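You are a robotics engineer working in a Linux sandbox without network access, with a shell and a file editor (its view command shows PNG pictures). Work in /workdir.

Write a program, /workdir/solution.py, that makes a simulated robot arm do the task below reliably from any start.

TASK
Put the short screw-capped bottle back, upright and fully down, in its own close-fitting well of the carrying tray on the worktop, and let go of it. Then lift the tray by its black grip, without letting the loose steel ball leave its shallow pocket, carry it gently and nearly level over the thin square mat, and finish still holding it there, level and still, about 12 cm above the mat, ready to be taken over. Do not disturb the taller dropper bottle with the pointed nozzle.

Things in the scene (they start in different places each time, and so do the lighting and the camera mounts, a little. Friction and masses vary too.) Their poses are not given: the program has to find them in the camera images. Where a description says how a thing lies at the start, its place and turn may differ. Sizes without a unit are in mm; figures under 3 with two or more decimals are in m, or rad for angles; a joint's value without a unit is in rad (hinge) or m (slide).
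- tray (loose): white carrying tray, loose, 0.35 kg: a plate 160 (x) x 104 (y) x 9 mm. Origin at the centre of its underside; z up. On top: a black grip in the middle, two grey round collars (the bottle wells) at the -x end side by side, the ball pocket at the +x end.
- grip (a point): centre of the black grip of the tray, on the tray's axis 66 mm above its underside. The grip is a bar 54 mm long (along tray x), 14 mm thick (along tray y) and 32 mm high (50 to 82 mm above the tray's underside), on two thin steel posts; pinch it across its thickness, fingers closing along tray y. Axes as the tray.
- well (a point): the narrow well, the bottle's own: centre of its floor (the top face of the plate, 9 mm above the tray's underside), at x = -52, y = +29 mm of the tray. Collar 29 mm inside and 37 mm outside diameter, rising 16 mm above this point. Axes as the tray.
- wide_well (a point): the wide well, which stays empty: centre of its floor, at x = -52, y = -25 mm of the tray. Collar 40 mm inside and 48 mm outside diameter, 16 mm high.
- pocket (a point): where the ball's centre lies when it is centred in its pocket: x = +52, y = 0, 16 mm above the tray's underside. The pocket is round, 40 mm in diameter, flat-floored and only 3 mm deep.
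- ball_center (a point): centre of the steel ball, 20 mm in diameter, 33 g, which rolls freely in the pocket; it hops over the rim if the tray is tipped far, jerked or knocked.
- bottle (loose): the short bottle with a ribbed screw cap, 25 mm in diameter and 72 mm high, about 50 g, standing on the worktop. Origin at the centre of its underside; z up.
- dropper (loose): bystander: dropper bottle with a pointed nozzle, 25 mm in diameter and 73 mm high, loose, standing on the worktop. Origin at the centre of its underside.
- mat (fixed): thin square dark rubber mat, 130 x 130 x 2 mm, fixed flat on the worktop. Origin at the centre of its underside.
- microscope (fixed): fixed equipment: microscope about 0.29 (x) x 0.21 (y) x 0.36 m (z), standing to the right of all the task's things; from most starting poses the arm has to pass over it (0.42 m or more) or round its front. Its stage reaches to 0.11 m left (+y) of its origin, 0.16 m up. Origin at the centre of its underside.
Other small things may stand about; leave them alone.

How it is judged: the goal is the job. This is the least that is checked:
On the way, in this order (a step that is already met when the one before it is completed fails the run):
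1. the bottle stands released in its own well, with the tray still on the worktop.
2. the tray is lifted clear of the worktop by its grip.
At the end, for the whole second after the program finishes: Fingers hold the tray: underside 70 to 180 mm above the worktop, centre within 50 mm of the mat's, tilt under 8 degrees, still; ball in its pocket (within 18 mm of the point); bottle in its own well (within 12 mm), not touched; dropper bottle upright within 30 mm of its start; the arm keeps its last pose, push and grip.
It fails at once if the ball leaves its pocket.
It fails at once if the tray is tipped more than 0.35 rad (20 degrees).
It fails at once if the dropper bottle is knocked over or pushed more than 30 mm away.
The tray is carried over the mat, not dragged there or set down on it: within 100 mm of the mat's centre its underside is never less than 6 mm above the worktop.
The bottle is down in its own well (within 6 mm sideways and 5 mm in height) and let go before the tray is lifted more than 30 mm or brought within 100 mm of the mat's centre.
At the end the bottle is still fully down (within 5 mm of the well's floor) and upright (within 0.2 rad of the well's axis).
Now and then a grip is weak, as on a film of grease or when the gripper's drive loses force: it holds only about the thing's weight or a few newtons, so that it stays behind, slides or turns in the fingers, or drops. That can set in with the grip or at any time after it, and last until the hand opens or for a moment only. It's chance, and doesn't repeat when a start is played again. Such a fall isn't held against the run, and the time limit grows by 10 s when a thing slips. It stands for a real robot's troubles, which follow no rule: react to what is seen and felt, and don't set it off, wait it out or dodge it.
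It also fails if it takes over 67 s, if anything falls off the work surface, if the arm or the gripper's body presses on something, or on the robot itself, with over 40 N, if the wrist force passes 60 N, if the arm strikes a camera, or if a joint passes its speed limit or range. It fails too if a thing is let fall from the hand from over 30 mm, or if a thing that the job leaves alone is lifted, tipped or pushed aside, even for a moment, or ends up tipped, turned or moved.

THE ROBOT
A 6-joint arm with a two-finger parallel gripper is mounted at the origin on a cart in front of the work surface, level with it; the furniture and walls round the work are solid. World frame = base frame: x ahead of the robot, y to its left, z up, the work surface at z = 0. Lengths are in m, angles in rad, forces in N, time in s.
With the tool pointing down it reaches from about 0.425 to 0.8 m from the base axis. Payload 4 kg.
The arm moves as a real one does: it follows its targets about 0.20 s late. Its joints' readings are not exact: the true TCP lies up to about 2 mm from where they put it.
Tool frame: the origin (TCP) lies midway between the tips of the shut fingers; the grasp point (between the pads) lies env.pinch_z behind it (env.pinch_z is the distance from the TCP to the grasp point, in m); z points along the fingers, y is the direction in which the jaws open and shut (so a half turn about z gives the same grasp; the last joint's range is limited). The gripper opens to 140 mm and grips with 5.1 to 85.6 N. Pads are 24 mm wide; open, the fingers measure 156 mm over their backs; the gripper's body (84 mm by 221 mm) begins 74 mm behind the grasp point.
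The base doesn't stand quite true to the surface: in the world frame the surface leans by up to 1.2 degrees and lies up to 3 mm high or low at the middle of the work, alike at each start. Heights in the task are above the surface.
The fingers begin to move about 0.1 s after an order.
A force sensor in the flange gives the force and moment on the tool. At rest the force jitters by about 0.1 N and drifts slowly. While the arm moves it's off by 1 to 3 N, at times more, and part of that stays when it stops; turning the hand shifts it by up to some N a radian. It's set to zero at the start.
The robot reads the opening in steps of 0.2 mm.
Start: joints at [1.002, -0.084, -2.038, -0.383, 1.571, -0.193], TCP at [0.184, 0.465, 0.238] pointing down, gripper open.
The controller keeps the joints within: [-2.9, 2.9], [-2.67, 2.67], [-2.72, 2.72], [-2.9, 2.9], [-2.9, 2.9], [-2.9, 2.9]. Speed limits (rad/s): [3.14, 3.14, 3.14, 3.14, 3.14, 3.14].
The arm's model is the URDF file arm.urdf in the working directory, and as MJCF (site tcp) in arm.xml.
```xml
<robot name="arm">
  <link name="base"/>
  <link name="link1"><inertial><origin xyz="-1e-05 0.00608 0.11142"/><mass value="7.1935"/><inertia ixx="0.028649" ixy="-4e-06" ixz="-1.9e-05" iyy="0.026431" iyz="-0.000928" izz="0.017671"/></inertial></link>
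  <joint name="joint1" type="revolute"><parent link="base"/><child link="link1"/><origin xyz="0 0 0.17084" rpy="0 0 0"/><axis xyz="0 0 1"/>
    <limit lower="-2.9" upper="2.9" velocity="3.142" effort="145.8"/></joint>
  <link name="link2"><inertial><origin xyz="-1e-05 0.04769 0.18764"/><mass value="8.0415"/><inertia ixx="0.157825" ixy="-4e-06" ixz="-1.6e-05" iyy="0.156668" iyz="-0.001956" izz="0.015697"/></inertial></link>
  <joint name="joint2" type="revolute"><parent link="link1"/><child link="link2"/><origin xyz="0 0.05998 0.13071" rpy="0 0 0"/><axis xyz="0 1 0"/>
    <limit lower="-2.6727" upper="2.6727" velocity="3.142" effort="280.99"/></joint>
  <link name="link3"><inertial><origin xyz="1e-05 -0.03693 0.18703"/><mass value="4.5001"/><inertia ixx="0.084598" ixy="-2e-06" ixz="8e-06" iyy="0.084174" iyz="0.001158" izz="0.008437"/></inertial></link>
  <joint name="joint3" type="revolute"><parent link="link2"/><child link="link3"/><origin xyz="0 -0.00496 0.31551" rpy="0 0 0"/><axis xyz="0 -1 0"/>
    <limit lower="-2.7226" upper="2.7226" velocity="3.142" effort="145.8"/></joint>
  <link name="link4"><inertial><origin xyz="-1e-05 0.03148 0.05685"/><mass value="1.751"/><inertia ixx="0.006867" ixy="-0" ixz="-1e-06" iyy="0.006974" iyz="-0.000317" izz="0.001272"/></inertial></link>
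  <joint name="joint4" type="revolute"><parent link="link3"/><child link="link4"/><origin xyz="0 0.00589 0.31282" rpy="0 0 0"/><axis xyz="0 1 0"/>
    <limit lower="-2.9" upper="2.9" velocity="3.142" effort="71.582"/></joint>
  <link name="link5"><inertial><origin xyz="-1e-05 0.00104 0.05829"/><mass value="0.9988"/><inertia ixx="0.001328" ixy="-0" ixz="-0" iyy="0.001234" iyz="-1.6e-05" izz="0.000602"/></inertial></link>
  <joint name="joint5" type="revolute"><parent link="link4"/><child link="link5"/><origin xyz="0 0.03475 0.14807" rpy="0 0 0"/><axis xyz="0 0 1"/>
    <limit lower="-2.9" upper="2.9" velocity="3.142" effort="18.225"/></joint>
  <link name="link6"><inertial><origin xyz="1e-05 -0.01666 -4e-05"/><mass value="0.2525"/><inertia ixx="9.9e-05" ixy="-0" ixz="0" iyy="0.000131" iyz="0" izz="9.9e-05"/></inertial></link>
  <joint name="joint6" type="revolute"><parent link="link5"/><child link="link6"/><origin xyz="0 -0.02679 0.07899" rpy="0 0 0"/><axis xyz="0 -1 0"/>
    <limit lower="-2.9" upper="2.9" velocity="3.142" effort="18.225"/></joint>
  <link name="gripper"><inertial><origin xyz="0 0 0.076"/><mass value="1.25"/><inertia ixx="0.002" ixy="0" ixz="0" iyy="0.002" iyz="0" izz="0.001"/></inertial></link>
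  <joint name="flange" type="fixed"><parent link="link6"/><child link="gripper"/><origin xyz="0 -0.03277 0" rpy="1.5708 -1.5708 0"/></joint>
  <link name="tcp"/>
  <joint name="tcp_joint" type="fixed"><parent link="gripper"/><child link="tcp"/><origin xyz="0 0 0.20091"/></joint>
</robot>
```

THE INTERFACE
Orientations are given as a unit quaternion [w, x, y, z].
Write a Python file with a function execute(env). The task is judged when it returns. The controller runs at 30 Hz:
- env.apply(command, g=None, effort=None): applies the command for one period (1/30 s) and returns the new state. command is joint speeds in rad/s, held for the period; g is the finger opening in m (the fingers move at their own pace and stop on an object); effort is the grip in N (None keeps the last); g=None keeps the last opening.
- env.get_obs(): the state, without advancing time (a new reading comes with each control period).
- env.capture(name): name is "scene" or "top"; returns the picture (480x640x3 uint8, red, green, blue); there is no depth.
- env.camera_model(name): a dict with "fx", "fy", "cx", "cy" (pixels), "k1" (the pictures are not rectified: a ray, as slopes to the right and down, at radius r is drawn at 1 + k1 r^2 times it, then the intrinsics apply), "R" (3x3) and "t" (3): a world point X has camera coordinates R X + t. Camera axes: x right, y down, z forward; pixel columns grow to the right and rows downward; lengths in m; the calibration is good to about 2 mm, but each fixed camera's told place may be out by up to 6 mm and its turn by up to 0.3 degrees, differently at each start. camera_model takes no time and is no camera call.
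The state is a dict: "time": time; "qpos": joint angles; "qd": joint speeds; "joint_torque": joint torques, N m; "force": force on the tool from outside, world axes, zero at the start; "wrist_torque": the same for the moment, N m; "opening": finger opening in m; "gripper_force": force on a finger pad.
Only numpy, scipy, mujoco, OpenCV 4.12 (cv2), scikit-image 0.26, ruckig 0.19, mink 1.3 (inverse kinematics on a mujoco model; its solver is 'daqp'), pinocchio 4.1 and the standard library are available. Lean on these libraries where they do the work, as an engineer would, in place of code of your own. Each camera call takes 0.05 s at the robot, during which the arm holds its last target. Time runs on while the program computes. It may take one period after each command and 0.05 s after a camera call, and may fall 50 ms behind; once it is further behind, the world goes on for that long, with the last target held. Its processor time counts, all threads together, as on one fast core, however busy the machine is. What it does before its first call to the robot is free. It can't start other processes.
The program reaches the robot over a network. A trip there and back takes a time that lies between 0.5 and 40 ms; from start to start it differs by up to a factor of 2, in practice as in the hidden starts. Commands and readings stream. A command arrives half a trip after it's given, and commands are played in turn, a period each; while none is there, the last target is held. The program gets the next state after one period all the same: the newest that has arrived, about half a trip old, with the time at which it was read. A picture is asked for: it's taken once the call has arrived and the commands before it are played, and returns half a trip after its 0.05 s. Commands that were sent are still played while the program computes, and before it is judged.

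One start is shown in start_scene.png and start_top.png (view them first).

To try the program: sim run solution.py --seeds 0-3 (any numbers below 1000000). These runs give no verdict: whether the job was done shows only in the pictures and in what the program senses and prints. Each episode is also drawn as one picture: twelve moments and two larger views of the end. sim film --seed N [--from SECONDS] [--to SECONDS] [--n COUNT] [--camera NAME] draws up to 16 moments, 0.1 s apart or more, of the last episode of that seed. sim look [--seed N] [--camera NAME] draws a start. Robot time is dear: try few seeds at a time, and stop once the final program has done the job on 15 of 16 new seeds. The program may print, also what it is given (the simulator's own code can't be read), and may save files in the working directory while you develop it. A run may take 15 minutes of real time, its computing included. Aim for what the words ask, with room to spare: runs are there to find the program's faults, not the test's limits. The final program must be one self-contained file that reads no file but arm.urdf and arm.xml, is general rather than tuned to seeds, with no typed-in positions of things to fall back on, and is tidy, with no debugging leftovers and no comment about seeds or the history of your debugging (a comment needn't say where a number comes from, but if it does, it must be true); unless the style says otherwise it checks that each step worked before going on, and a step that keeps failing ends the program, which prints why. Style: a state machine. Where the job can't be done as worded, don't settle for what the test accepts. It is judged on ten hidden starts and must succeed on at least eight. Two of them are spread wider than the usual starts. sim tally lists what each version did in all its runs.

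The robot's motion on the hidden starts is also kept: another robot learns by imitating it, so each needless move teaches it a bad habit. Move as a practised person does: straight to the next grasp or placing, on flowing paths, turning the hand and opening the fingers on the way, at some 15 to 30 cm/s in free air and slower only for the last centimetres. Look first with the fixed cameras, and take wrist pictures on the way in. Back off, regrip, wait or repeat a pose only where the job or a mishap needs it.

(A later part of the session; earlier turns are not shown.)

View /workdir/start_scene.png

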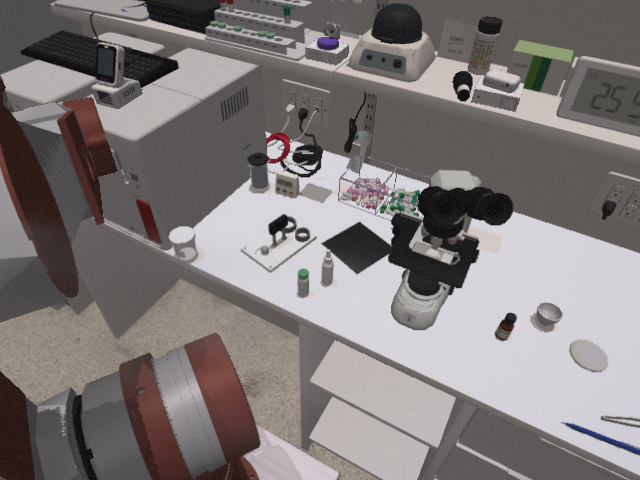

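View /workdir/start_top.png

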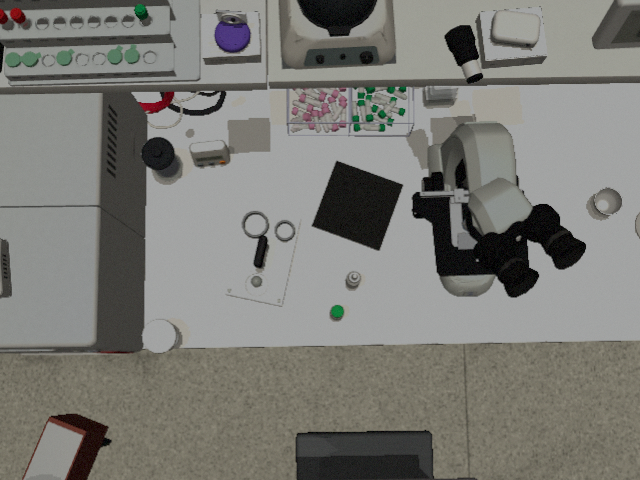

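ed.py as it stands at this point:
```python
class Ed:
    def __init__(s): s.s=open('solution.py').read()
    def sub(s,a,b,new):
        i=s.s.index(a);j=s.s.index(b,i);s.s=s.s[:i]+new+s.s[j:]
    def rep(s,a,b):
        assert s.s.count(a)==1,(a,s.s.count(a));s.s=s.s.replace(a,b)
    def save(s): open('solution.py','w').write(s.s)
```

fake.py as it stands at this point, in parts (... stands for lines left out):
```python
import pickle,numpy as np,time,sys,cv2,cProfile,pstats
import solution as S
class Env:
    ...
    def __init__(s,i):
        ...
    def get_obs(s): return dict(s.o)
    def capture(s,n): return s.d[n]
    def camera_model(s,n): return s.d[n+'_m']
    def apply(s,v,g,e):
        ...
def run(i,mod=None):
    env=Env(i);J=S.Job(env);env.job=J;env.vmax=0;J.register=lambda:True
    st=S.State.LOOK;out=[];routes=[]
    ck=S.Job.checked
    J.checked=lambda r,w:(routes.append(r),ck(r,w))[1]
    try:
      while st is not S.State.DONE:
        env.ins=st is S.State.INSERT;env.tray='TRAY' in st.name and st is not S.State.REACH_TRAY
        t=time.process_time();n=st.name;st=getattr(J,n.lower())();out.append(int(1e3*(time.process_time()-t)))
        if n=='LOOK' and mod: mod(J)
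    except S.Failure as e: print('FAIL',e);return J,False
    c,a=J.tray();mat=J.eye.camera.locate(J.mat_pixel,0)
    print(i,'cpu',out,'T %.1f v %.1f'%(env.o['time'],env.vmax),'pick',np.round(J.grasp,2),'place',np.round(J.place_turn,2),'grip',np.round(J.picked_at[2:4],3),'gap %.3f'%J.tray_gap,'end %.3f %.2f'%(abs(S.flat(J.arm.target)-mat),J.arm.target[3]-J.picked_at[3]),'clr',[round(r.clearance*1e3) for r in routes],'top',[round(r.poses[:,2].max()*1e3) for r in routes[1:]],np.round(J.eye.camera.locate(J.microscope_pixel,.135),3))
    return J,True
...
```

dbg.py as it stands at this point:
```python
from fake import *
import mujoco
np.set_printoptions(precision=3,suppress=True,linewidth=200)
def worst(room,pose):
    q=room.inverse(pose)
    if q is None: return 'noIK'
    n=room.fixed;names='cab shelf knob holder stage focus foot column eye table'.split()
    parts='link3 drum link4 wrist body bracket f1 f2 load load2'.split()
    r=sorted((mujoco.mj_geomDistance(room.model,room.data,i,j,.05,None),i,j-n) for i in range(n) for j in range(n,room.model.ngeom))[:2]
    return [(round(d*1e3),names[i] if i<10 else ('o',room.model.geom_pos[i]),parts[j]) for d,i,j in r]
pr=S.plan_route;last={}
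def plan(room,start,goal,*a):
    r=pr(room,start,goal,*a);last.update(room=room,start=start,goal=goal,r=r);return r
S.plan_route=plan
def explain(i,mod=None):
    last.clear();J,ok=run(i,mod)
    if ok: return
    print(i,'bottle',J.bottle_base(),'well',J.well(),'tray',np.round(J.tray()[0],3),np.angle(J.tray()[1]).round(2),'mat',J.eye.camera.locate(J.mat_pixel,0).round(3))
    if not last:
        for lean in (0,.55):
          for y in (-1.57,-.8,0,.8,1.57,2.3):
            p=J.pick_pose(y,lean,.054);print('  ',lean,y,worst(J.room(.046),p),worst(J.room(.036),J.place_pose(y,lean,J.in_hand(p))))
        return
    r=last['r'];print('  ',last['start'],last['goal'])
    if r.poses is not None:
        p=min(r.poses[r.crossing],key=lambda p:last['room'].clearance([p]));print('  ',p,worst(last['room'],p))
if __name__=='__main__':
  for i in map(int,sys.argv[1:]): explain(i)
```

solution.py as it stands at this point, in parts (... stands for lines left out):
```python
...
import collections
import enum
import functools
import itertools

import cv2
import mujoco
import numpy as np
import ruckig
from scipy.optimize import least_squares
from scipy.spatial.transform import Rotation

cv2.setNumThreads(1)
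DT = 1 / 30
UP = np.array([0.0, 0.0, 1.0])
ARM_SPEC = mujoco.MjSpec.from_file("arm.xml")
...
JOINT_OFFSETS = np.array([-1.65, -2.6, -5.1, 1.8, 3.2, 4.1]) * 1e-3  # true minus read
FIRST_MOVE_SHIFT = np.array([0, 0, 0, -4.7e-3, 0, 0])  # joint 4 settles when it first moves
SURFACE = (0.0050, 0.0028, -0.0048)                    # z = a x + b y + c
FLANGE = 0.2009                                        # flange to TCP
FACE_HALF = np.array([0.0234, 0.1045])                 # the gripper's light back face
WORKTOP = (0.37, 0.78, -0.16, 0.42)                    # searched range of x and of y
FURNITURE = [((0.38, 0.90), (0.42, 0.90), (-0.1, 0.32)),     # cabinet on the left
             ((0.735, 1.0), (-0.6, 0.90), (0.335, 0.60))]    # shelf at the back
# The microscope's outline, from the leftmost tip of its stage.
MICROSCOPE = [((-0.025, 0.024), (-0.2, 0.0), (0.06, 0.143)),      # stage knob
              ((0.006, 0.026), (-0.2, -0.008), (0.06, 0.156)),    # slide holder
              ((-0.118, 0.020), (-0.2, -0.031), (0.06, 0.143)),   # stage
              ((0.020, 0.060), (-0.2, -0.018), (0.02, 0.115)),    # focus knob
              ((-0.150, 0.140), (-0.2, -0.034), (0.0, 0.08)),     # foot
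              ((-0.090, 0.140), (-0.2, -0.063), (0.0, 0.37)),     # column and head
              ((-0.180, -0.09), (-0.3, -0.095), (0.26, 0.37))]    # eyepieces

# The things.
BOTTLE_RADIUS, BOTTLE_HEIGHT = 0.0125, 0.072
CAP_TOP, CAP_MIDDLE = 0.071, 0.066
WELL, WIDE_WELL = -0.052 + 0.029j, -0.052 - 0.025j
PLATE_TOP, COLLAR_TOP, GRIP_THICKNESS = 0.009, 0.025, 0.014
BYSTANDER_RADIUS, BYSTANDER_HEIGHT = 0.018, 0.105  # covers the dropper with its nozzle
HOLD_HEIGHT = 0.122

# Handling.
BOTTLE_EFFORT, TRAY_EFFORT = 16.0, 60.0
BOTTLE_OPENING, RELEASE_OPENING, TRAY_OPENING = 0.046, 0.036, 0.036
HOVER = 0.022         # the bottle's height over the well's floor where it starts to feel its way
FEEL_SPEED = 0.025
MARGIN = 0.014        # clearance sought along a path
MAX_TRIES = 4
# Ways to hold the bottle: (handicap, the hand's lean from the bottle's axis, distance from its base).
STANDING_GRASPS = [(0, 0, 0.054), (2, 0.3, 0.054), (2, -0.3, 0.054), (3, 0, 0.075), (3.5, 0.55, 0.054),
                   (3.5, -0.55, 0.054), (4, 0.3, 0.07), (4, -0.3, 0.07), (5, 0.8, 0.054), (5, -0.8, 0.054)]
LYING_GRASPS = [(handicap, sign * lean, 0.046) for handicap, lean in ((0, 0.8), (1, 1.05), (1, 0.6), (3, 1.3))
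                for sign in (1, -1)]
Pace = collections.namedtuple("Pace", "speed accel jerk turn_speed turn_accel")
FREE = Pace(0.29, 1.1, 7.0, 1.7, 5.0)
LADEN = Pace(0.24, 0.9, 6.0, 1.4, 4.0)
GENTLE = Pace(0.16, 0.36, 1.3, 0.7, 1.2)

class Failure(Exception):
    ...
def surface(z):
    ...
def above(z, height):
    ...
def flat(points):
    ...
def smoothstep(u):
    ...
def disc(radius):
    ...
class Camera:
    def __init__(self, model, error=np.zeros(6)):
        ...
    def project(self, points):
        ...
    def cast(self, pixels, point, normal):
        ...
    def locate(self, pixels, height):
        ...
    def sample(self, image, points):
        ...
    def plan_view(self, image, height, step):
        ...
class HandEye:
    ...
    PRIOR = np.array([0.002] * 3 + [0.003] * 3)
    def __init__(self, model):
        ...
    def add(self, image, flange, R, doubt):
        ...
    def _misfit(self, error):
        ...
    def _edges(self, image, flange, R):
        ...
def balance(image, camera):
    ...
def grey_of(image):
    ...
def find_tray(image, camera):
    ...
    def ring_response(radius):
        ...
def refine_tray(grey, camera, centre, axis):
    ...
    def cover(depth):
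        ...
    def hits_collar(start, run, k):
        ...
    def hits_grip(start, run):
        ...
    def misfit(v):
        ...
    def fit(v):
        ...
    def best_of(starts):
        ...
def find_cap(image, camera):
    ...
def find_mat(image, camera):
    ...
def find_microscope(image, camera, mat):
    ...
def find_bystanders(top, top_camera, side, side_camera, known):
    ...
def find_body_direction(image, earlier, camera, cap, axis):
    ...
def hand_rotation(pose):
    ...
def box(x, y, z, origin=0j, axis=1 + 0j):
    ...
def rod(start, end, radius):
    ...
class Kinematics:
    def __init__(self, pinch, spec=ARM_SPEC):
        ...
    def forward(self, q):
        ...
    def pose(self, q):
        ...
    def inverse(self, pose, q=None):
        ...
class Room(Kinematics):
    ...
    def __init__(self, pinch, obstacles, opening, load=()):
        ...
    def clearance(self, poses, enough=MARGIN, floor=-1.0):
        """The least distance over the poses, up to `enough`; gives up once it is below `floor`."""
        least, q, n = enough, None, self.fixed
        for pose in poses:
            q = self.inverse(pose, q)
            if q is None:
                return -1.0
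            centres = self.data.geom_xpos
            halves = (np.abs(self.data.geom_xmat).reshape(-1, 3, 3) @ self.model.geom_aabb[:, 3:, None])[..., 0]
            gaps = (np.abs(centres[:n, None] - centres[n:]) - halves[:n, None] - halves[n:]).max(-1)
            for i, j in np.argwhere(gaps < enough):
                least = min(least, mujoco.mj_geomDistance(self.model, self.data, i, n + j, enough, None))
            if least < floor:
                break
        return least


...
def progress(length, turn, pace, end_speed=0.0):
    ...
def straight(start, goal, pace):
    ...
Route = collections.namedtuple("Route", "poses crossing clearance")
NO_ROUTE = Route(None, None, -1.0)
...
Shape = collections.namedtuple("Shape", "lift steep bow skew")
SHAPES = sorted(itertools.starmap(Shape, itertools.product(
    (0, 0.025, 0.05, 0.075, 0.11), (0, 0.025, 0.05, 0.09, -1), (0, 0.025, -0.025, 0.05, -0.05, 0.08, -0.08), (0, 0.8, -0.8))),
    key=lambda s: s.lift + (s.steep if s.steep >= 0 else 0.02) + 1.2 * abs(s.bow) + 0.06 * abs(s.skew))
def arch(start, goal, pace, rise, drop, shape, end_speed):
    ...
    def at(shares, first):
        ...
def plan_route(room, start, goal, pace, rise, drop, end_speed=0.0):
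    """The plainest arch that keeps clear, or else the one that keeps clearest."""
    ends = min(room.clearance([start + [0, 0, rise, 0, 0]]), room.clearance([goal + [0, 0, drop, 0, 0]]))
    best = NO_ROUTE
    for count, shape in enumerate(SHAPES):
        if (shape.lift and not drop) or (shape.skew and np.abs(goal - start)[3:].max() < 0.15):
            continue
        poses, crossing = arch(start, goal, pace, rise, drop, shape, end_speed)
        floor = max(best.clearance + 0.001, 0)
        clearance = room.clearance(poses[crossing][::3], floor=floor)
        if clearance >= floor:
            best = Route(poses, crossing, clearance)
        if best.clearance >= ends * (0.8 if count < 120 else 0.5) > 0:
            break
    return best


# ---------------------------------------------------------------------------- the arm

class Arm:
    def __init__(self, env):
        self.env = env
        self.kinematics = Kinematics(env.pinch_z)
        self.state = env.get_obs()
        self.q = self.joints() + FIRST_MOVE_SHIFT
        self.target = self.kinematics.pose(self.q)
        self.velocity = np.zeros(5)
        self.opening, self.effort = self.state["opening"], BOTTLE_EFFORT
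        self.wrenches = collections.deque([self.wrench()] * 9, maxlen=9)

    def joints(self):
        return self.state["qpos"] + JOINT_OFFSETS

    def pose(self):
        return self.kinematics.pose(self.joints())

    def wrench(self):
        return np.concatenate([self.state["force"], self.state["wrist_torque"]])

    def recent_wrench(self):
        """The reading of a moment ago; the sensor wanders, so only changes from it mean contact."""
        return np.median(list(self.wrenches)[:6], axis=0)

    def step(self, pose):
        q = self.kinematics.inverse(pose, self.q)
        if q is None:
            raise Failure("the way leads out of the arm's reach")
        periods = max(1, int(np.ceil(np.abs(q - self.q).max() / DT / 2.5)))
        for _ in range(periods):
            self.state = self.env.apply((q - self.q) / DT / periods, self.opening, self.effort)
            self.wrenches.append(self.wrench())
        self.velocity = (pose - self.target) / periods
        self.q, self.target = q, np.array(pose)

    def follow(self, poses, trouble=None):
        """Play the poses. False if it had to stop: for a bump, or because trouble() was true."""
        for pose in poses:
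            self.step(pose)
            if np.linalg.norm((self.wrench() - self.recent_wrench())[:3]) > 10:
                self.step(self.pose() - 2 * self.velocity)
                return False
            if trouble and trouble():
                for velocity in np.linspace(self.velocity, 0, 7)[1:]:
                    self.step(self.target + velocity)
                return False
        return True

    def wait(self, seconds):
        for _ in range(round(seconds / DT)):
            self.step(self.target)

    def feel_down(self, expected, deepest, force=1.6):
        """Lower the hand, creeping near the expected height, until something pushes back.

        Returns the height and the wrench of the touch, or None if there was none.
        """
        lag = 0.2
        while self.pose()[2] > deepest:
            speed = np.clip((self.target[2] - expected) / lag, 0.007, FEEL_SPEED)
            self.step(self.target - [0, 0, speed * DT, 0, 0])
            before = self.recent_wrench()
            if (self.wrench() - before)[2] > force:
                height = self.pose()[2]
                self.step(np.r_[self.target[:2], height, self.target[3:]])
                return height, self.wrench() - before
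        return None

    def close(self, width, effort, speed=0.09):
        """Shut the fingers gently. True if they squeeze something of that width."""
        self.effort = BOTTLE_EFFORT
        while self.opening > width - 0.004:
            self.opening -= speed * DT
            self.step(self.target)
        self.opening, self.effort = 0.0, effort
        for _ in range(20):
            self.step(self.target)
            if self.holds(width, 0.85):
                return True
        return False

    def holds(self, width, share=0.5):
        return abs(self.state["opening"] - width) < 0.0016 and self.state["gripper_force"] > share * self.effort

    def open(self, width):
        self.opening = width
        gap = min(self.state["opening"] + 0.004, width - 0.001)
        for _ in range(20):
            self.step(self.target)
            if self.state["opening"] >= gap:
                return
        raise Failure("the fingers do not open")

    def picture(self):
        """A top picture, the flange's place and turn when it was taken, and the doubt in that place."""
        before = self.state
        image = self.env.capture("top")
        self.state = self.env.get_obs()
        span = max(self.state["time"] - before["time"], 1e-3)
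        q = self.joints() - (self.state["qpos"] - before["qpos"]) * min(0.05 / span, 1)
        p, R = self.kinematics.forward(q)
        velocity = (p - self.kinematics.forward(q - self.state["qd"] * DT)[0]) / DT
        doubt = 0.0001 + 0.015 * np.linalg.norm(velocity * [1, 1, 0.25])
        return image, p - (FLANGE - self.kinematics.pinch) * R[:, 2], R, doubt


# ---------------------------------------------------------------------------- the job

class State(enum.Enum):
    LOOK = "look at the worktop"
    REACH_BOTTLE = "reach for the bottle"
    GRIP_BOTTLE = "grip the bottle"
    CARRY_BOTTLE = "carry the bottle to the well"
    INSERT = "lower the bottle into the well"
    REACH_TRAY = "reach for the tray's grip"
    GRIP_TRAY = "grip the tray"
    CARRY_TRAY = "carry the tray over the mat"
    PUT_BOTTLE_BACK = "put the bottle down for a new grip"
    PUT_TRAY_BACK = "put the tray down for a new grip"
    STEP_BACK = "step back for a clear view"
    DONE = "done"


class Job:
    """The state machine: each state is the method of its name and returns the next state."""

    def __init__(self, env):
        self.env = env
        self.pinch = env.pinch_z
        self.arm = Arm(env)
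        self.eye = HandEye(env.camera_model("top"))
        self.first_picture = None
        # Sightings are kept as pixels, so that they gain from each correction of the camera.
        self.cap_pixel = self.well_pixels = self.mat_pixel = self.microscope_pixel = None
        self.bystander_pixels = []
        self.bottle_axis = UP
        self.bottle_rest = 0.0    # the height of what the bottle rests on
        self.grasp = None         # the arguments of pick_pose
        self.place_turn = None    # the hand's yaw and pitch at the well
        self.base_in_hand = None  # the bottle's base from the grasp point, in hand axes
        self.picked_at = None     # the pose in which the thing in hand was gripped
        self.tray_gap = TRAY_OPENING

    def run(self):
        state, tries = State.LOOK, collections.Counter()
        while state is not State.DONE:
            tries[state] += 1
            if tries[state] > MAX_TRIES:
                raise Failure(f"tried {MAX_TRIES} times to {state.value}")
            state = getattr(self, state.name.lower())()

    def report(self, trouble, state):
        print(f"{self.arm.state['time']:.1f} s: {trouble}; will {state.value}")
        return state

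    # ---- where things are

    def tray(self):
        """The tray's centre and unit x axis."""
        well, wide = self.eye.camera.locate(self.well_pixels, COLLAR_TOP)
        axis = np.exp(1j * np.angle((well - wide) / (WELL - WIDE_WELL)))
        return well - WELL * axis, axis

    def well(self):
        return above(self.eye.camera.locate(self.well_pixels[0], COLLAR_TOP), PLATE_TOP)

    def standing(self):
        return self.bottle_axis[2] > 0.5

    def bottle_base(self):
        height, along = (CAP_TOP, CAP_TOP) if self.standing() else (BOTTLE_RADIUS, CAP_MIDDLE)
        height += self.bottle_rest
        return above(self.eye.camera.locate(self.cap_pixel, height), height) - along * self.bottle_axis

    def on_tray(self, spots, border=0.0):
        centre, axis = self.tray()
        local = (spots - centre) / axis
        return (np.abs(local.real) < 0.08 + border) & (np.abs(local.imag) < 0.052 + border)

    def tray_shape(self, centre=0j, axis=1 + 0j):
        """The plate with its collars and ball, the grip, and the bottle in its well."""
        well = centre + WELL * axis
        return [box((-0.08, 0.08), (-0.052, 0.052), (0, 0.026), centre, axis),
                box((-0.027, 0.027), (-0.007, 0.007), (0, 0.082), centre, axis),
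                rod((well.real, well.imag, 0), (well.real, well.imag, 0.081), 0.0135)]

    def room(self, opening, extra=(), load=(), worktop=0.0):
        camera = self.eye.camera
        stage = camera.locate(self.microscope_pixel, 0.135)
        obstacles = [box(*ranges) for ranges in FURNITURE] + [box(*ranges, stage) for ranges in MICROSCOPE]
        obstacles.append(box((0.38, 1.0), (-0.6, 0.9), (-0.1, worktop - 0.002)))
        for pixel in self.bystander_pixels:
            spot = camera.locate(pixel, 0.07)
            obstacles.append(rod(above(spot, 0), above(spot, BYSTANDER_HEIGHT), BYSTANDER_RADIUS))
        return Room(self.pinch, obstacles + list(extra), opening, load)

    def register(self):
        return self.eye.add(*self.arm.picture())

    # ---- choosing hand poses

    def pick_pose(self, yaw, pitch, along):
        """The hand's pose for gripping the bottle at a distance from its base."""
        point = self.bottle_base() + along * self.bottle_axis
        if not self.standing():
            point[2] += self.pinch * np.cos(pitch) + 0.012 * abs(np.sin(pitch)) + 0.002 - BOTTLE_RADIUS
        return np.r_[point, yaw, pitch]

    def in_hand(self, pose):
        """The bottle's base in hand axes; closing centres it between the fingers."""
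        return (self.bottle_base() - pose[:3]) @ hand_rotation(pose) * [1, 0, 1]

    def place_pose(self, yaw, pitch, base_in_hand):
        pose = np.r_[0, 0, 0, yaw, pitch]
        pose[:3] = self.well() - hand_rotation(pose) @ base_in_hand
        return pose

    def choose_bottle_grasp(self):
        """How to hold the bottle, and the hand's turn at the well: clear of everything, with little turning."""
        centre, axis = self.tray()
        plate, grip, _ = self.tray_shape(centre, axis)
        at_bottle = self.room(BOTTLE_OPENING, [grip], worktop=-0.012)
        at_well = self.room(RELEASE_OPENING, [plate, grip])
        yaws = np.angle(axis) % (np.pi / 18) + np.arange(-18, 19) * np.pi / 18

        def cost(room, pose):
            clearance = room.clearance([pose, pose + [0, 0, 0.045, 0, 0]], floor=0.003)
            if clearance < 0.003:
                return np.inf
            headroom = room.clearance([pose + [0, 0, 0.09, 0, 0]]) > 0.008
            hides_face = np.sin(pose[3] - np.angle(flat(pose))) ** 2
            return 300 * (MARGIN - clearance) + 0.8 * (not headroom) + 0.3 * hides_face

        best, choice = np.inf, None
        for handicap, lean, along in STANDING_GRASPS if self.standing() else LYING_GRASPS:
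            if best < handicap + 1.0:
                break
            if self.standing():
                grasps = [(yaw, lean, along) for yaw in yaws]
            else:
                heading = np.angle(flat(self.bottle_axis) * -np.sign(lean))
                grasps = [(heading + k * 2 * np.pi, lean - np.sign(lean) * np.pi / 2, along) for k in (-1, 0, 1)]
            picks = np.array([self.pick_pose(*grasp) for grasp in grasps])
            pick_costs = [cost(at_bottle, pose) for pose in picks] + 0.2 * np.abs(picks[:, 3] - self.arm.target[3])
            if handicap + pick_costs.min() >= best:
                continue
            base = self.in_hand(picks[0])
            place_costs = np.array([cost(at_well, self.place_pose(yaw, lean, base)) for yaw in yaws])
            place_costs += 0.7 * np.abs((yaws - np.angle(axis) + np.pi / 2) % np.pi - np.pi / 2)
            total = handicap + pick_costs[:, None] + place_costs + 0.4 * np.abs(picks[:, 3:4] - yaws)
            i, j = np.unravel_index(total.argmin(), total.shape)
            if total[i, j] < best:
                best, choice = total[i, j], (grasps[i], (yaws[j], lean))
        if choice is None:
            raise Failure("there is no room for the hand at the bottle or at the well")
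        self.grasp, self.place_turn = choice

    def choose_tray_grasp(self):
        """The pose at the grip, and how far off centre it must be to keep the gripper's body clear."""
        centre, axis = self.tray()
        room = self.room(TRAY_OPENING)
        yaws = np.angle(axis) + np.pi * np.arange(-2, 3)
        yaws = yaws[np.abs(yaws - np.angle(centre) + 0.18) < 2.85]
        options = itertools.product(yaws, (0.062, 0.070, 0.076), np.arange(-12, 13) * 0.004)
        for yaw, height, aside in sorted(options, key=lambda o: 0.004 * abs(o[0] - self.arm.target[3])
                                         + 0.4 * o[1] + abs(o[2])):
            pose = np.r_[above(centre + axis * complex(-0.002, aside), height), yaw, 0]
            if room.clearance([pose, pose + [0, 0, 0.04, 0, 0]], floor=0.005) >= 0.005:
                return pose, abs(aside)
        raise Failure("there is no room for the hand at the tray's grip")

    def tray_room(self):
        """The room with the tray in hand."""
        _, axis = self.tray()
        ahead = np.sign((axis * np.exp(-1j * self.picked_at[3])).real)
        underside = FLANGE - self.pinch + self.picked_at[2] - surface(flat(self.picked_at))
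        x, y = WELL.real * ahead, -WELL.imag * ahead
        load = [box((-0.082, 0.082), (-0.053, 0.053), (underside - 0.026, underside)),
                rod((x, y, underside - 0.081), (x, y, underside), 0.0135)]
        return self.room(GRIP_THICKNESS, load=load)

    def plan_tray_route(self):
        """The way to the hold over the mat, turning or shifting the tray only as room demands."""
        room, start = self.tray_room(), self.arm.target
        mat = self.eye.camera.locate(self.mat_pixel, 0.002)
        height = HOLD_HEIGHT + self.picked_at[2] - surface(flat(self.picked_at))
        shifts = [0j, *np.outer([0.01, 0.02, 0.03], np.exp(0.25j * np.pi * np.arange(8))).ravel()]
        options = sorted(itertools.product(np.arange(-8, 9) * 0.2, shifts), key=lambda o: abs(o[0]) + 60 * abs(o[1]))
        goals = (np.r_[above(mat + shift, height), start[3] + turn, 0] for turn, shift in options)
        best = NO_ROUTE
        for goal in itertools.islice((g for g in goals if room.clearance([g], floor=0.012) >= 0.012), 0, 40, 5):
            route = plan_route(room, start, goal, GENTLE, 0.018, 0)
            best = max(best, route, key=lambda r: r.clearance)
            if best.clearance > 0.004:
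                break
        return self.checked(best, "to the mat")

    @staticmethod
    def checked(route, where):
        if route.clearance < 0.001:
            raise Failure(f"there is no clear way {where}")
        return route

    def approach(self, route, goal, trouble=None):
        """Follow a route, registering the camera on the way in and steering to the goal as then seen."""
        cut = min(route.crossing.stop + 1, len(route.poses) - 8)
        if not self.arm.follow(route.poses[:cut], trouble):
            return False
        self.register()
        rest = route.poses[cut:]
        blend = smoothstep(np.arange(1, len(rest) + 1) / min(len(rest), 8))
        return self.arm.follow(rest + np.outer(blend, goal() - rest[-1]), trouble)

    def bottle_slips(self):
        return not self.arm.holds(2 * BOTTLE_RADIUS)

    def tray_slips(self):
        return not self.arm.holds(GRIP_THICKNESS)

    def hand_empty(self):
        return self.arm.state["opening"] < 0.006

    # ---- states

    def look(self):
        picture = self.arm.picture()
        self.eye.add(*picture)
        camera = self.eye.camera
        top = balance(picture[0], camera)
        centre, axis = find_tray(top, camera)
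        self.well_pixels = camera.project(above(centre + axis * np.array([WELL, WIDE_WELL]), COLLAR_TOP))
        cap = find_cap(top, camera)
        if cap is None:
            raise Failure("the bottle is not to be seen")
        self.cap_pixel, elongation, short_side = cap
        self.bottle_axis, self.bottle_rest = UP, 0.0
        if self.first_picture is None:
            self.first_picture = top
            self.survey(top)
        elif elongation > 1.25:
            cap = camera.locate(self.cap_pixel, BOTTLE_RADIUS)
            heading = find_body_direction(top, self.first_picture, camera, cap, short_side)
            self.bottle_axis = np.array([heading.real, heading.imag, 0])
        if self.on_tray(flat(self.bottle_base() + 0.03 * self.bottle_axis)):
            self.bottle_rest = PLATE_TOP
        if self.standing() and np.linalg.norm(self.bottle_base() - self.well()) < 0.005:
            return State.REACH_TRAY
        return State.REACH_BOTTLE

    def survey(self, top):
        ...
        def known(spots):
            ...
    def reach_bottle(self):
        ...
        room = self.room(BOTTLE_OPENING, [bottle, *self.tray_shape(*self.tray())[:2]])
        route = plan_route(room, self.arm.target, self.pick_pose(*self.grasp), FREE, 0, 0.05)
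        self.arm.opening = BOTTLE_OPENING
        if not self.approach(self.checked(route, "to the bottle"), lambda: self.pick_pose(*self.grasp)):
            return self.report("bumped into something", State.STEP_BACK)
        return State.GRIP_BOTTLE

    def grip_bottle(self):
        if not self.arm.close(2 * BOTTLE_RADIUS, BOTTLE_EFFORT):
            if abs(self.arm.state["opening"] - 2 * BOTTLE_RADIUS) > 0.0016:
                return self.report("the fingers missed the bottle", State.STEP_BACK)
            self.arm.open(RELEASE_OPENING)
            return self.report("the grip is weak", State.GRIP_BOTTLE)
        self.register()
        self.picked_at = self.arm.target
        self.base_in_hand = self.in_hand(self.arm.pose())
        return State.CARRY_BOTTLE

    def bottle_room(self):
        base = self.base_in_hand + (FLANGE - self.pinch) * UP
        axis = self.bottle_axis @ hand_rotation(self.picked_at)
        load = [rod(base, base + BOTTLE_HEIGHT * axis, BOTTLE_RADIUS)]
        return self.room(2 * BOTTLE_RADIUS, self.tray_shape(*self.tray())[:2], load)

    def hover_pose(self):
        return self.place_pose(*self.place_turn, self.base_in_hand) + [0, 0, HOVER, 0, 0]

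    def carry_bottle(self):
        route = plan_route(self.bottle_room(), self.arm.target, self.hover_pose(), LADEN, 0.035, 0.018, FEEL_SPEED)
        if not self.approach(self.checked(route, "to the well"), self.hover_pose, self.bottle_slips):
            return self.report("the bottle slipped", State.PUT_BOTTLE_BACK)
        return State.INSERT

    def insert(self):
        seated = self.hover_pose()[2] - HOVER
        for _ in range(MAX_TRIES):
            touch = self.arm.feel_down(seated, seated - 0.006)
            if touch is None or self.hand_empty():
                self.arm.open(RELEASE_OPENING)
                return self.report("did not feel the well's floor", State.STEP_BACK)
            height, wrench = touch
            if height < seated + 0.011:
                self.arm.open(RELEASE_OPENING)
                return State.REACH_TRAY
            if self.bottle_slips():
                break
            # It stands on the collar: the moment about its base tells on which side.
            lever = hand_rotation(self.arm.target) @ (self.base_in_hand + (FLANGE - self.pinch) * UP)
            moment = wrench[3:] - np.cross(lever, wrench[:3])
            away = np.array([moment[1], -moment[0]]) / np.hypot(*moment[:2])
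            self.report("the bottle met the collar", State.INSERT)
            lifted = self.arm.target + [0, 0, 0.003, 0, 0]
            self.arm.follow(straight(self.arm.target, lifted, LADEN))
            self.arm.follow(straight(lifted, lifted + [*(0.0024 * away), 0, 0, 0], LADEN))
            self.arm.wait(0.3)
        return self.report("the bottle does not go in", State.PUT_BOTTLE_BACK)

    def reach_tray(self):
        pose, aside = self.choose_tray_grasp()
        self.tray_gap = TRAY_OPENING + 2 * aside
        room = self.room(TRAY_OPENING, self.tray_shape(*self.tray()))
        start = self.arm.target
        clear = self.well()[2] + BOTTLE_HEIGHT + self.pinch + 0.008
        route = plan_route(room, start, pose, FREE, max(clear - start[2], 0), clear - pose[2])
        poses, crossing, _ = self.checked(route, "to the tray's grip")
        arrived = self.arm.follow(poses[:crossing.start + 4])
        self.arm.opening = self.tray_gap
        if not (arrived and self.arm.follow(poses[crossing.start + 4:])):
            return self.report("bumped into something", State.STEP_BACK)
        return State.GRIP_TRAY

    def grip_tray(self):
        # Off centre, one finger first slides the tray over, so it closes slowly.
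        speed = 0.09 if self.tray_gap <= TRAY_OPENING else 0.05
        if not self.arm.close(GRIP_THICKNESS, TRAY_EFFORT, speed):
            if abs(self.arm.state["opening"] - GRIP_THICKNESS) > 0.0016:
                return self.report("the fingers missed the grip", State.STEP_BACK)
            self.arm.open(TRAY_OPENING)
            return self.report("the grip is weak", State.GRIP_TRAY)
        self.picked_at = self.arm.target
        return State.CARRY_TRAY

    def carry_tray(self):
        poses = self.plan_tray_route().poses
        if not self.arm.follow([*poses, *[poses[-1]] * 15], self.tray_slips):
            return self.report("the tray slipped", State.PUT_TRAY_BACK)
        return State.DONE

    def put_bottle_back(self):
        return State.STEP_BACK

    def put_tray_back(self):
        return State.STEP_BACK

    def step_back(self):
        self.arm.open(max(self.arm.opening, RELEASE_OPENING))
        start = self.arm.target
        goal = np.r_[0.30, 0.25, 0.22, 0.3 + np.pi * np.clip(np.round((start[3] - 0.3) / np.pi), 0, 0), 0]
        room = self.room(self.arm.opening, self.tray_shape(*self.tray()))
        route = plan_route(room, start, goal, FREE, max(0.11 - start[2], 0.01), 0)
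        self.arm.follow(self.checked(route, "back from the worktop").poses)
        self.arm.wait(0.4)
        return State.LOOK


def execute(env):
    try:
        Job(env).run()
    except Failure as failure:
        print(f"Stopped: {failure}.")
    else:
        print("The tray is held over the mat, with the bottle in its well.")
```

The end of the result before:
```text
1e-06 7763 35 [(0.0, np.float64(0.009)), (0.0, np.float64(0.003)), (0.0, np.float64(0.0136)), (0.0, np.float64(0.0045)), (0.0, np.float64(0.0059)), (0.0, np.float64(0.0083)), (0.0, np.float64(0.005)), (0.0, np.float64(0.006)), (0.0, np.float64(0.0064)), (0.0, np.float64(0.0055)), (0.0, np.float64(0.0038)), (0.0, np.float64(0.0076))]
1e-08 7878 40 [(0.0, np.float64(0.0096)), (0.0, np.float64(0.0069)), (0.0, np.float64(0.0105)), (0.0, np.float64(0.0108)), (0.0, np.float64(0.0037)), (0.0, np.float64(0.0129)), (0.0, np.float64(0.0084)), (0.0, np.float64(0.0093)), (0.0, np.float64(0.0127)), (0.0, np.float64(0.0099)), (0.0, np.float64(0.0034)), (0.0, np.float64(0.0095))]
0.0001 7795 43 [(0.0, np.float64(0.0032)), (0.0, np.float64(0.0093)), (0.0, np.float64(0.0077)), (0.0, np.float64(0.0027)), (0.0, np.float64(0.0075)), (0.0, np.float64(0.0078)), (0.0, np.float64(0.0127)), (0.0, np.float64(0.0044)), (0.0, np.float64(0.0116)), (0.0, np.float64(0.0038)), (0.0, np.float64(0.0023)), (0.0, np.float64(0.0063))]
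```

```bash
cd /workdir; python - <<'E'
from ed import Ed
e=Ed()
e.sub('MICROSCOPE = [','# The things.','''MICROSCOPE = [((-0.025, 0.024), (-0.2, 0.0), (0.065, 0.143)),     # stage knob
              ((0.006, 0.026), (-0.2, -0.008), (0.1, 0.156)),     # slide holder
              ((-0.118, 0.020), (-0.2, -0.031), (0.09, 0.143)),   # stage
              ((0.020, 0.060), (-0.2, -0.018), (0.03, 0.115)),    # focus knob
              ((-0.150, 0.040), (-0.2, -0.046), (0.0, 0.09)),     # foot, front
              ((0.040, 0.140), (-0.2, -0.034), (0.0, 0.08)),      # foot, rear
              ((0.000, 0.140), (-0.2, -0.063), (0.0, 0.3)),       # column
              ((-0.115, 0.050), (-0.2, -0.063), (0.2, 0.37)),     # head
              ((-0.180, -0.09), (-0.3, -0.088), (0.27, 0.37))]    # eyepieces

''')
e.rep('''                least = min(least, mujoco.mj_geomDistance(self.model, self.data, i, n + j, enough, None))
            if least < floor:
                break
        return least
''','''                least = min(least, self._distance(i, n + j, enough))
            if least < floor:
                break
        return least

    def _distance(self, a, b, enough):
        # MuJoCo's solver can stall at exactly 0 between boxes that are apart; a nudge frees it.
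        for _ in range(3):
            distance = mujoco.mj_geomDistance(self.model, self.data, a, b, enough, None)
            if distance != 0:
                break
            self.data.geom_xpos[b] += 2e-5
        return distance
''')
e.sub('STANDING_GRASPS','LYING_GRASPS','''STANDING_GRASPS = [(handicap, sign * lean, along) for handicap, lean, along in (
    (0, 0, 0.054), (2, 0.3, 0.054), (3, 0, 0.075), (3.5, 0.55, 0.054), (4, 0.3, 0.074), (4.5, 0.55, 0.068),
    (5, 0.8, 0.054)) for sign in ((1, -1) if lean else (1,))]
''')
e.sub('    def feel_down','    def open(','''    def feel_down(self, expected, deepest):
        """Lower the hand, creeping near the expected height, until something pushes back.

        Returns the height and the wrench of the touch, or None if there was none.
        """
        while self.pose()[2] > deepest:
            speed = np.clip((self.target[2] - expected + 0.0005) / 0.17, 0.008, FEEL_SPEED)
            self.step(self.target - [0, 0, speed * DT, 0, 0])
            height, change = self.pose()[2], self.wrench() - self.recent_wrench()
            if change[2] > (1.7 if height < expected + 0.003 else 3.0):
                self.step(np.r_[self.target[:2], height, self.target[3:]])
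                return height, change
        return None

    def close(self, widths, effort, speed=0.09):
        """Shut the fingers gently. True if they stop on something within the range of widths."""
        self.effort = BOTTLE_EFFORT
        while self.opening > widths[0]:
            self.opening -= speed * DT
            self.step(self.target)
        self.opening, self.effort = 0.0, effort
        for _ in range(20):
            self.step(self.target)
            if self.state["gripper_force"] > 0.85 * effort:
                break
        self.width = self.state["opening"]
        return widths[0] < self.width < widths[1]

    def slipping(self):
        """Whether the squeeze has failed, or the thing has moved so that the fingers stand otherwise."""
        return abs(self.state["opening"] - self.width) > 0.0012 or self.state["gripper_force"] < 0.7 * self.effort

    def empty(self):
        return self.state["opening"] < self.width / 2

''')
e.rep('self.wrenches = collections.deque(','self.width = 0.0  # of the thing last gripped\n        self.wrenches = collections.deque(')
e.rep('HOVER = 0.022','BOTTLE_WIDTHS, GRIP_WIDTHS = (0.0185, 0.0265), (0.0115, 0.0155)\nHOVER = 0.022')
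e.sub('    def bottle_slips','    # ---- states','''    def set_down(self, room, pace, allowed):
        """Stand the thing in hand on the nearest free place and open the fingers. Returns how far it moved."""
        arm, picked = self.arm, self.picked_at
        start = arm.target
        place = picked
        if abs(flat(start - picked)) > 0.003:
            rings = np.outer(np.arange(0, 0.1, 0.02), np.exp(1j * np.pi / 6 * np.arange(12))).ravel()[11:]
            spots = [spot for spot in flat(start) + rings if allowed(spot)]
            places = [np.r_[above(spot, picked[2] - surface(flat(picked))), start[3], picked[4]] for spot in spots]
            places = sorted([picked, *places], key=lambda pose: abs(flat(pose - start)))
            place = next(pose for pose in places if pose is picked or room.clearance([pose], floor=0.01) >= 0.01)
            route = plan_route(room, start, place + [0, 0, 0.02, 0, 0], pace, 0, 0.005, FEEL_SPEED)
            arm.follow(self.checked(route, "to a free place").poses, arm.empty)
        if not arm.empty():
            arm.feel_down(place[2], place[2] - 0.0005)
        return place

''')
e.sub('    def grip_bottle','    def bottle_room','''    def grip_bottle(self):
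        if not self.arm.close(BOTTLE_WIDTHS, BOTTLE_EFFORT):
            return self.report("the fingers missed the bottle", State.STEP_BACK)
        if self.arm.slipping():
            self.arm.open(RELEASE_OPENING)
            return self.report("the grip is weak", State.GRIP_BOTTLE)
        self.register()
        self.picked_at = self.arm.target
        self.base_in_hand = self.in_hand(self.arm.pose())
        return State.CARRY_BOTTLE

''')
e.save()
E
echo
```

```bash
cd /workdir; python - <<'E'
from ed import Ed
e=Ed()
e.sub('    def set_down','    # ---- states','''    def set_down(self, speed):
        """Take the thing in hand back the way it came, and feel for the worktop: it may hang lower now."""
        arm, lowest = self.arm, self.picked_at[2]
        way = np.array(arm.trail[::-1])
        way[:, 2] = np.maximum(way[:, 2], min(lowest + 0.028, way[0, 2]))
        way = uniform_filter1d(np.vstack([way[:1].repeat(4, 0), way]), 9, axis=0, mode="nearest")
        moving = np.flatnonzero(np.abs(way - way[-1]).max(1) > 1e-4)
        if len(moving):
            arm.follow(way[:moving[-1] + 2], arm.empty)
        if not arm.empty():
            arm.feel_down(lowest, lowest + 0.0003, speed)

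''')
e.rep('from scipy.optimize','from scipy.ndimage import uniform_filter1d\nfrom scipy.optimize')
e.rep('''        self.width = 0.0  # of the thing last gripped
''','''        self.width = 0.0  # of the thing last gripped
        self.trail = []   # the poses since then
''')
e.rep('''        self.q, self.target = q, np.array(pose)
''','''        self.q, self.target = q, np.array(pose)
        self.trail.append(self.target)
''')
e.rep('''        self.width = self.state["opening"]
''','''        self.width, self.trail = self.state["opening"], [self.target]
''')
e.rep('def feel_down(self, expected, deepest):','def feel_down(self, expected, deepest, top_speed=FEEL_SPEED):')
e.rep('0.008, FEEL_SPEED)\n            self.step(self.target - ','0.008, top_speed)\n            self.step(self.target - ')
e.rep('''                self.step(np.r_[self.target[:2], height, self.target[3:]])
''','''                # The target runs ahead of the arm: overshoot backwards to stop the arm at once.
                lead = height - self.target[2]
                for z in (height + lead, height):
                    self.step(np.r_[self.target[:2], z, self.target[3:]])
''')
e.sub('    def slipping','    def empty','''    def shifted(self):
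        """Whether the thing has slid so far that the fingers stand otherwise."""
        return abs(self.state["opening"] - self.width) > 0.0012

    def slipping(self):
        return self.shifted() or self.state["gripper_force"] < 0.7 * self.effort

''')
e.rep('MAX_TRIES = 4','MAX_TRIES = 5')
e.rep('return self.room(2 * BOTTLE_RADIUS,','return self.room(self.arm.width,')
e.sub('    def carry_bottle','def execute','''    def carry_bottle(self):
        arm, hover = self.arm, self.hover_pose()
        route = plan_route(self.bottle_room(), arm.target, hover, LADEN, 0.035, 0.018, FEEL_SPEED)

        def trouble():
            # Past half way, the well is the nearest place to put down a weakly held bottle.
            early = abs(flat(arm.target - self.picked_at)) < abs(flat(arm.target - hover))
            return arm.slipping() if early else arm.shifted()

        if not self.approach(self.checked(route, "to the well"), self.hover_pose, trouble):
            return self.report("the bottle is not held firmly", State.PUT_BOTTLE_BACK)
        return State.INSERT

    def insert(self):
        arm = self.arm
        seated = self.hover_pose()[2] - HOVER
        for _ in range(MAX_TRIES):
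            touch = arm.feel_down(seated, seated - 0.005)
            if touch is None or arm.empty():
                return self.report("did not feel the well's floor", State.STEP_BACK)
            height, wrench = touch
            if height < seated + 0.011:
                arm.open(RELEASE_OPENING)
                return State.REACH_TRAY
            if arm.slipping():
                break
            # It stands on the collar: the moment about its base tells on which side.
            self.report("the bottle met the collar", State.INSERT)
            lever = hand_rotation(arm.target) @ (self.base_in_hand + (FLANGE - self.pinch) * UP)
            moment = wrench[3:] - np.cross(lever, wrench[:3])
            away = np.array([moment[1], -moment[0]]) / np.hypot(*moment[:2])
            lifted = arm.target + [0, 0, 0.003, 0, 0]
            arm.follow(straight(arm.target, lifted, LADEN))
            arm.follow(straight(lifted, lifted + [*(0.0024 * away), 0, 0, 0], LADEN))
            arm.wait(0.2)
        return self.report("the bottle does not go in", State.PUT_BOTTLE_BACK)

    def reach_tray(self):
        pose, aside = self.choose_tray_grasp()
        room = self.room(TRAY_OPENING, self.tray_shape(*self.tray()))
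        start = self.arm.target
        clear = self.well()[2] + BOTTLE_HEIGHT + self.pinch + 0.008
        route = plan_route(room, start, pose, FREE, max(clear - start[2], 0), clear - pose[2])
        poses, crossing, _ = self.checked(route, "to the tray's grip")
        arrived = self.arm.follow(poses[:crossing.start + 4])
        self.arm.opening = max(self.arm.opening, TRAY_OPENING + 2 * aside)
        if not (arrived and self.arm.follow(poses[crossing.start + 4:])):
            return self.report("bumped into something", State.STEP_BACK)
        return State.GRIP_TRAY

    def grip_tray(self):
        arm = self.arm
        centre, axis = self.tray()
        aside = ((flat(arm.target) - centre) / axis).imag
        # Off centre, one finger first slides the tray over, so the fingers close slowly.
        if not arm.close(GRIP_WIDTHS, TRAY_EFFORT, 0.09 if abs(aside) < 0.003 else 0.055):
            return self.report("the fingers missed the grip", State.STEP_BACK)
        self.note_tray(centre + 1j * aside * axis, axis)
        if arm.slipping():
            arm.open(TRAY_OPENING)
            return self.report("the grip is weak", State.GRIP_TRAY)
        self.picked_at = arm.target
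        return State.CARRY_TRAY

    def carry_tray(self):
        poses = self.plan_tray_route().poses
        if not self.arm.follow([*poses, *[poses[-1]] * 15], self.arm.slipping):
            return self.report("the tray is not held firmly", State.PUT_TRAY_BACK)
        return State.DONE

    def put_bottle_back(self):
        arm = self.arm
        was_carried = abs(flat(arm.target - self.picked_at)) > 0.01
        if not arm.empty():
            self.set_down(FEEL_SPEED)
        if arm.empty() or was_carried:
            return State.STEP_BACK
        arm.open(RELEASE_OPENING)
        arm.follow(straight(arm.target, self.picked_at, LADEN))
        return State.GRIP_BOTTLE

    def put_tray_back(self):
        arm = self.arm
        stayed_behind = abs(flat(arm.target - self.picked_at)) < 0.035
        if not arm.empty():
            self.set_down(0.6 * FEEL_SPEED)
        if arm.empty():
            arm.open(TRAY_OPENING + 0.012)
            return State.REACH_TRAY if stayed_behind else State.STEP_BACK
        arm.open(TRAY_OPENING)
        arm.follow(straight(arm.target, self.picked_at, LADEN))
        return State.GRIP_TRAY

    def step_back(self):
        arm = self.arm
        arm.open(RELEASE_OPENING)
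        start = arm.target
        goal = min((np.r_[VIEWPOINT, yaw, 0] for yaw in (0.1, 3.0)), key=lambda pose: abs(pose[3] - start[3]))
        room = self.room(RELEASE_OPENING, self.tray_shape(*self.tray()))
        route = plan_route(room, start, goal, FREE, max(0.105 - start[2], 0.005), 0)
        if not arm.follow(self.checked(route, "back from the worktop").poses):
            return self.report("bumped into something", State.STEP_BACK)
        arm.wait(0.3)
        return State.LOOK


''')
e.rep('        self.tray_gap = TRAY_OPENING\n','')
e.rep('''        centre, axis = find_tray(top, camera)
        self.well_pixels = camera.project(above(centre + axis * np.array([WELL, WIDE_WELL]), COLLAR_TOP))
''','''        self.note_tray(*find_tray(top, camera))
''')
e.rep('''    def tray(self):
''','''    def note_tray(self, centre, axis):
        self.well_pixels = self.eye.camera.project(above(centre + axis * np.array([WELL, WIDE_WELL]), COLLAR_TOP))

    def tray(self):
''')
e.rep('MARGIN = 0.014 ','VIEWPOINT = (0.31, 0.27, 0.22)  # here the hand hides none of the worktop from the top camera\nMARGIN = 0.014 ')
e.save()
E
sed -i "s/'gap %.3f'%J.tray_gap/'aside %.3f'%abs(J.tray()[0]-c0)/; s/if n=='LOOK' and mod: mod(J)/if n=='LOOK': c0=(mod and mod(J),J.tray()[0])[1]/; s/w=.025 if/w=.024 if/; s/^    c,a=J.tray();mat/    J.routes=routes;J.cpu=out;c,a=J.tray();mat/" fake.py
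sed -i 's/focus foot column eye/focus foot foot2 column head eye/; s/i<10/i<12/' dbg.py
OMP_NUM_THREADS=1 python dbg.py $(seq 0 31)
```

```text
0 cpu [143, 43, 0, 10, 5, 10, 0, 25] T 10.9 v 1.4 pick [2.32 0.   0.05] place [2.32 0.  ] grip [0.061 2.491] aside 0.000 end 0.020 0.20 clr [14, 14, 11, 14] top [110, 107, 182] (0.605-0.044j)
1 cpu [140, 37, 0, 9, 5, 10, 0, 17] T 11.6 v 1.2 pick [-1.55  0.    0.05] place [-1.55  0.  ] grip [ 0.06  -1.551] aside 0.000 end 0.000 0.00 clr [14, 14, 10, 14] top [109, 107, 182] (0.607-0.04j)
2 cpu [154, 40, 0, 30, 5, 12, 0, 15] T 11.8 v 1.7 pick [2.35 0.   0.05] place [2.35 0.  ] grip [0.061 3.05 ] aside 0.000 end 0.010 -0.20 clr [14, 14, 10, 14] top [159, 107, 183] (0.61-0.044j)
3 cpu [144, 45, 0, 45, 5, 10, 0, 16] T 11.8 v 1.4 pick [-0.23  0.    0.05] place [0.47 0.  ] grip [0.06  0.996] aside 0.000 end 0.000 0.40 clr [14, 13, 11, 13] top [160, 107, 183] (0.611-0.046j)
4 cpu [157, 44, 0, 9, 5, 11, 0, 12] T 10.5 v 1.5 pick [2.6  0.   0.05] place [2.6 0. ] grip [0.061 2.773] aside 0.000 end 0.000 0.00 clr [14, 14, 10, 14] top [110, 107, 182] (0.603-0.043j)
5 cpu [142, 135, 0, 23, 5, 11, 0, 12] T 11.2 v 1.6 pick [1.69 0.3  0.07] place [2.21 0.3 ] grip [0.06 2.56] aside 0.000 end 0.000 0.00 clr [6, 7, 7, 14] top [179, 106, 182] (0.606-0.044j)
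6 cpu [144, 51, 0, 18, 5, 11, 0, 12] T 11.4 v 1.2 pick [-0.19  0.    0.05] place [-0.19  0.  ] grip [ 0.061 -0.017] aside 0.000 end 0.000 0.00 clr [14, 14, 11, 14] top [110, 107, 182] (0.611-0.046j)
7 cpu [134, 42, 0, 9, 5, 13, 0, 14] T 11.9 v 1.6 pick [-0.21  0.    0.05] place [-0.21  0.  ] grip [0.06  0.836] aside 0.008 end 0.000 0.00 clr [14, 14, 8, 12] top [109, 106, 183] (0.61-0.041j)
8 cpu [128, 42, 0, 11, 5, 10, 0, 13] T 11.7 v 1.2 pick [2.07 0.   0.05] place [2.07 0.  ] grip [0.061 2.246] aside 0.000 end 0.000 0.00 clr [14, 14, 11, 14] top [110, 107, 182] (0.609-0.044j)
9 cpu [137, 81, 0, 9, 5, 18, 1, 13] T 12.3 v 1.6 pick [1.3  0.   0.05] place [1.47 0.  ] grip [0.074 0.773] aside 0.024 end 0.000 0.00 clr [14, 14, 8, 13] top [109, 106, 197] (0.606-0.046j)
10 cpu [148, 42, 0, 8, 5, 10, 0, 17] T 11.0 v 0.7 pick [0.69 0.   0.05] place [0.69 0.  ] grip [0.061 0.868] aside 0.000 end 0.000 0.00 clr [14, 14, 10, 13] top [110, 107, 182] (0.607-0.043j)
11 cpu [132, 46, 0, 17, 5, 10, 0, 13] T 11.4 v 1.3 pick [2.27 0.   0.05] place [2.27 0.  ] grip [0.061 2.441] aside 0.000 end 0.000 0.00 clr [14, 13, 11, 14] top [110, 107, 182] (0.609-0.044j)
12 cpu [137, 43, 0, 28, 5, 10, 0, 14] T 11.8 v 0.9 pick [1.47 0.   0.05] place [1.47 0.  ] grip [0.061 1.466] aside 0.000 end 0.000 0.00 clr [14, 12, 11, 14] top [110, 107, 182] (0.606-0.043j)
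13 cpu [147, 45, 0, 10, 5, 11, 0, 152] T 11.5 v 0.9 pick [1.02 0.   0.05] place [1.02 0.  ] grip [0.061 1.197] aside 0.000 end 0.000 -0.80 clr [14, 14, 10, 4] top [109, 107, 183] (0.609-0.044j)
14 cpu [160, 51, 0, 22, 5, 11, 0, 47] T 11.4 v 1.2 pick [-0.06  0.    0.05] place [-0.06  0.  ] grip [0.061 0.463] aside 0.000 end 0.030 0.40 clr [14, 12, 11, 14] top [160, 107, 183] (0.612-0.043j)
15 cpu [147, 41, 0, 17, 5, 17, 0, 13] T 11.6 v 1.8 pick [1.83 0.   0.05] place [1.83 0.  ] grip [0.061 2.882] aside 0.000 end 0.000 0.00 clr [14, 14, 11, 11] top [110, 107, 182] (0.61-0.043j)
16 cpu [159, 42, 0, 10, 5, 10, 0, 14] T 11.1 v 0.8 pick [-0.26  0.    0.05] place [-0.26  0.  ] grip [ 0.061 -0.086] aside 0.000 end 0.010 0.00 clr [14, 14, 10, 12] top [109, 107, 183] (0.608-0.046j)
17 cpu [142, 43, 0, 13, 5, 12, 0, 12] T 12.0 v 1.8 pick [-0.59  0.    0.05] place [-0.77  0.  ] grip [0.061 0.278] aside 0.000 end 0.000 0.00 clr [14, 12, 8, 14] top [109, 107, 183] (0.607-0.043j)
18 cpu [144, 45, 0, 9, 5, 12, 0, 14] T 10.5 v 0.8 pick [0.75 0.   0.05] place [0.75 0.  ] grip [0.061 0.923] aside 0.000 end 0.000 0.40 clr [14, 14, 10, 14] top [109, 107, 183] (0.605-0.04j)
19 cpu [149, 44, 0, 9, 5, 11, 0, 13] T 10.0 v 1.4 pick [2.26 0.   0.05] place [2.26 0.  ] grip [0.06  2.439] aside 0.000 end 0.000 0.00 clr [13, 14, 10, 12] top [109, 107, 183] (0.608-0.041j)
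20 cpu [150, 47, 0, 9, 5, 10, 0, 14] T 11.0 v 1.1 pick [-0.69  0.    0.05] place [-0.52  0.  ] grip [ 0.074 -0.343] aside 0.000 end 0.000 0.00 clr [14, 14, 10, 4] top [109, 107, 197] (0.612-0.046j)
21 cpu [144, 46, 0, 9, 5, 10, 0, 16] T 10.9 v 0.8 pick [1.11 0.   0.05] place [1.11 0.  ] grip [0.061 1.284] aside 0.000 end 0.000 -0.80 clr [14, 14, 10, 13] top [109, 107, 182] (0.608-0.047j)
22 cpu [136, 83, 0, 19, 5, 12, 0, 14] T 11.5 v 1.5 pick [ 0.43 -0.3   0.05] place [ 0.43 -0.3 ] grip [0.061 1.131] aside 0.000 end 0.000 0.00 clr [14, 14, 9, 14] top [110, 107, 182] (0.608-0.046j)
23 cpu [144, 52, 0, 11, 5, 11, 0, 14] T 10.9 v 1.5 pick [2.51 0.   0.05] place [2.51 0.  ] grip [0.061 2.684] aside 0.000 end 0.010 0.00 clr [14, 14, 11, 14] top [110, 107, 182] (0.606-0.044j)
24 cpu [153, 42, 0, 14, 5, 10, 0, 13] T 11.1 v 1.0 pick [1.7  0.   0.05] place [1.7 0. ] grip [0.06  1.875] aside 0.000 end 0.000 0.00 clr [14, 14, 10, 14] top [109, 107, 183] (0.605-0.04j)
25 cpu [144, 50, 0, 41, 11, 15, 0, 64] T 12.2 v 1.0 pick [1.22 0.   0.05] place [0.87 0.  ] grip [0.06  1.046] aside 0.000 end 0.020 -0.60 clr [14, 14, 10, 4] top [135, 107, 182] (0.606-0.04j)
26 cpu [141, 46, 0, 28, 5, 13, 0, 17] T 12.4 v 1.8 pick [0.43 0.   0.05] place [0.43 0.  ] grip [0.061 1.831] aside 0.000 end 0.010 0.00 clr [14, 14, 11, 14] top [160, 108, 182] (0.603-0.043j)
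27 cpu [153, 43, 0, 9, 4, 13, 1, 12] T 11.2 v 1.3 pick [-0.05  0.    0.05] place [-0.39  0.  ] grip [0.075 0.129] aside 0.012 end 0.000 0.00 clr [14, 14, 8, 5] top [109, 107, 197] (0.61-0.044j)
28 cpu [142, 39, 0, 11, 6, 10, 0, 14] T 11.8 v 0.7 pick [-0.99  0.    0.05] place [-0.99  0.  ] grip [ 0.061 -0.817] aside 0.000 end 0.000 0.40 clr [14, 14, 10, 14] top [109, 107, 183] (0.611-0.041j)
29 cpu [144, 41, 0, 10, 5, 21, 2, 13] T 13.4 v 1.7 pick [2.23 0.   0.05] place [2.23 0.  ] grip [0.061 0.139] aside 0.036 end 0.000 0.00 clr [14, 14, 7, 9] top [110, 108, 183] (0.61-0.04j)
30 cpu [137, 46, 0, 38, 5, 11, 0, 14] T 11.9 v 1.3 pick [1.35 0.   0.05] place [1. 0.] grip [0.061 1.177] aside 0.000 end 0.000 0.40 clr [14, 14, 11, 12] top [185, 107, 182] (0.607-0.041j)
31 cpu [138, 41, 0, 24, 5, 16, 1, 12] T 11.5 v 0.9 pick [0.53 0.   0.05] place [0.53 0.  ] grip [0.074 0.357] aside 0.020 end 0.000 0.00 clr [14, 12, 5, 14] top [160, 107, 197] (0.611-0.044j)
```

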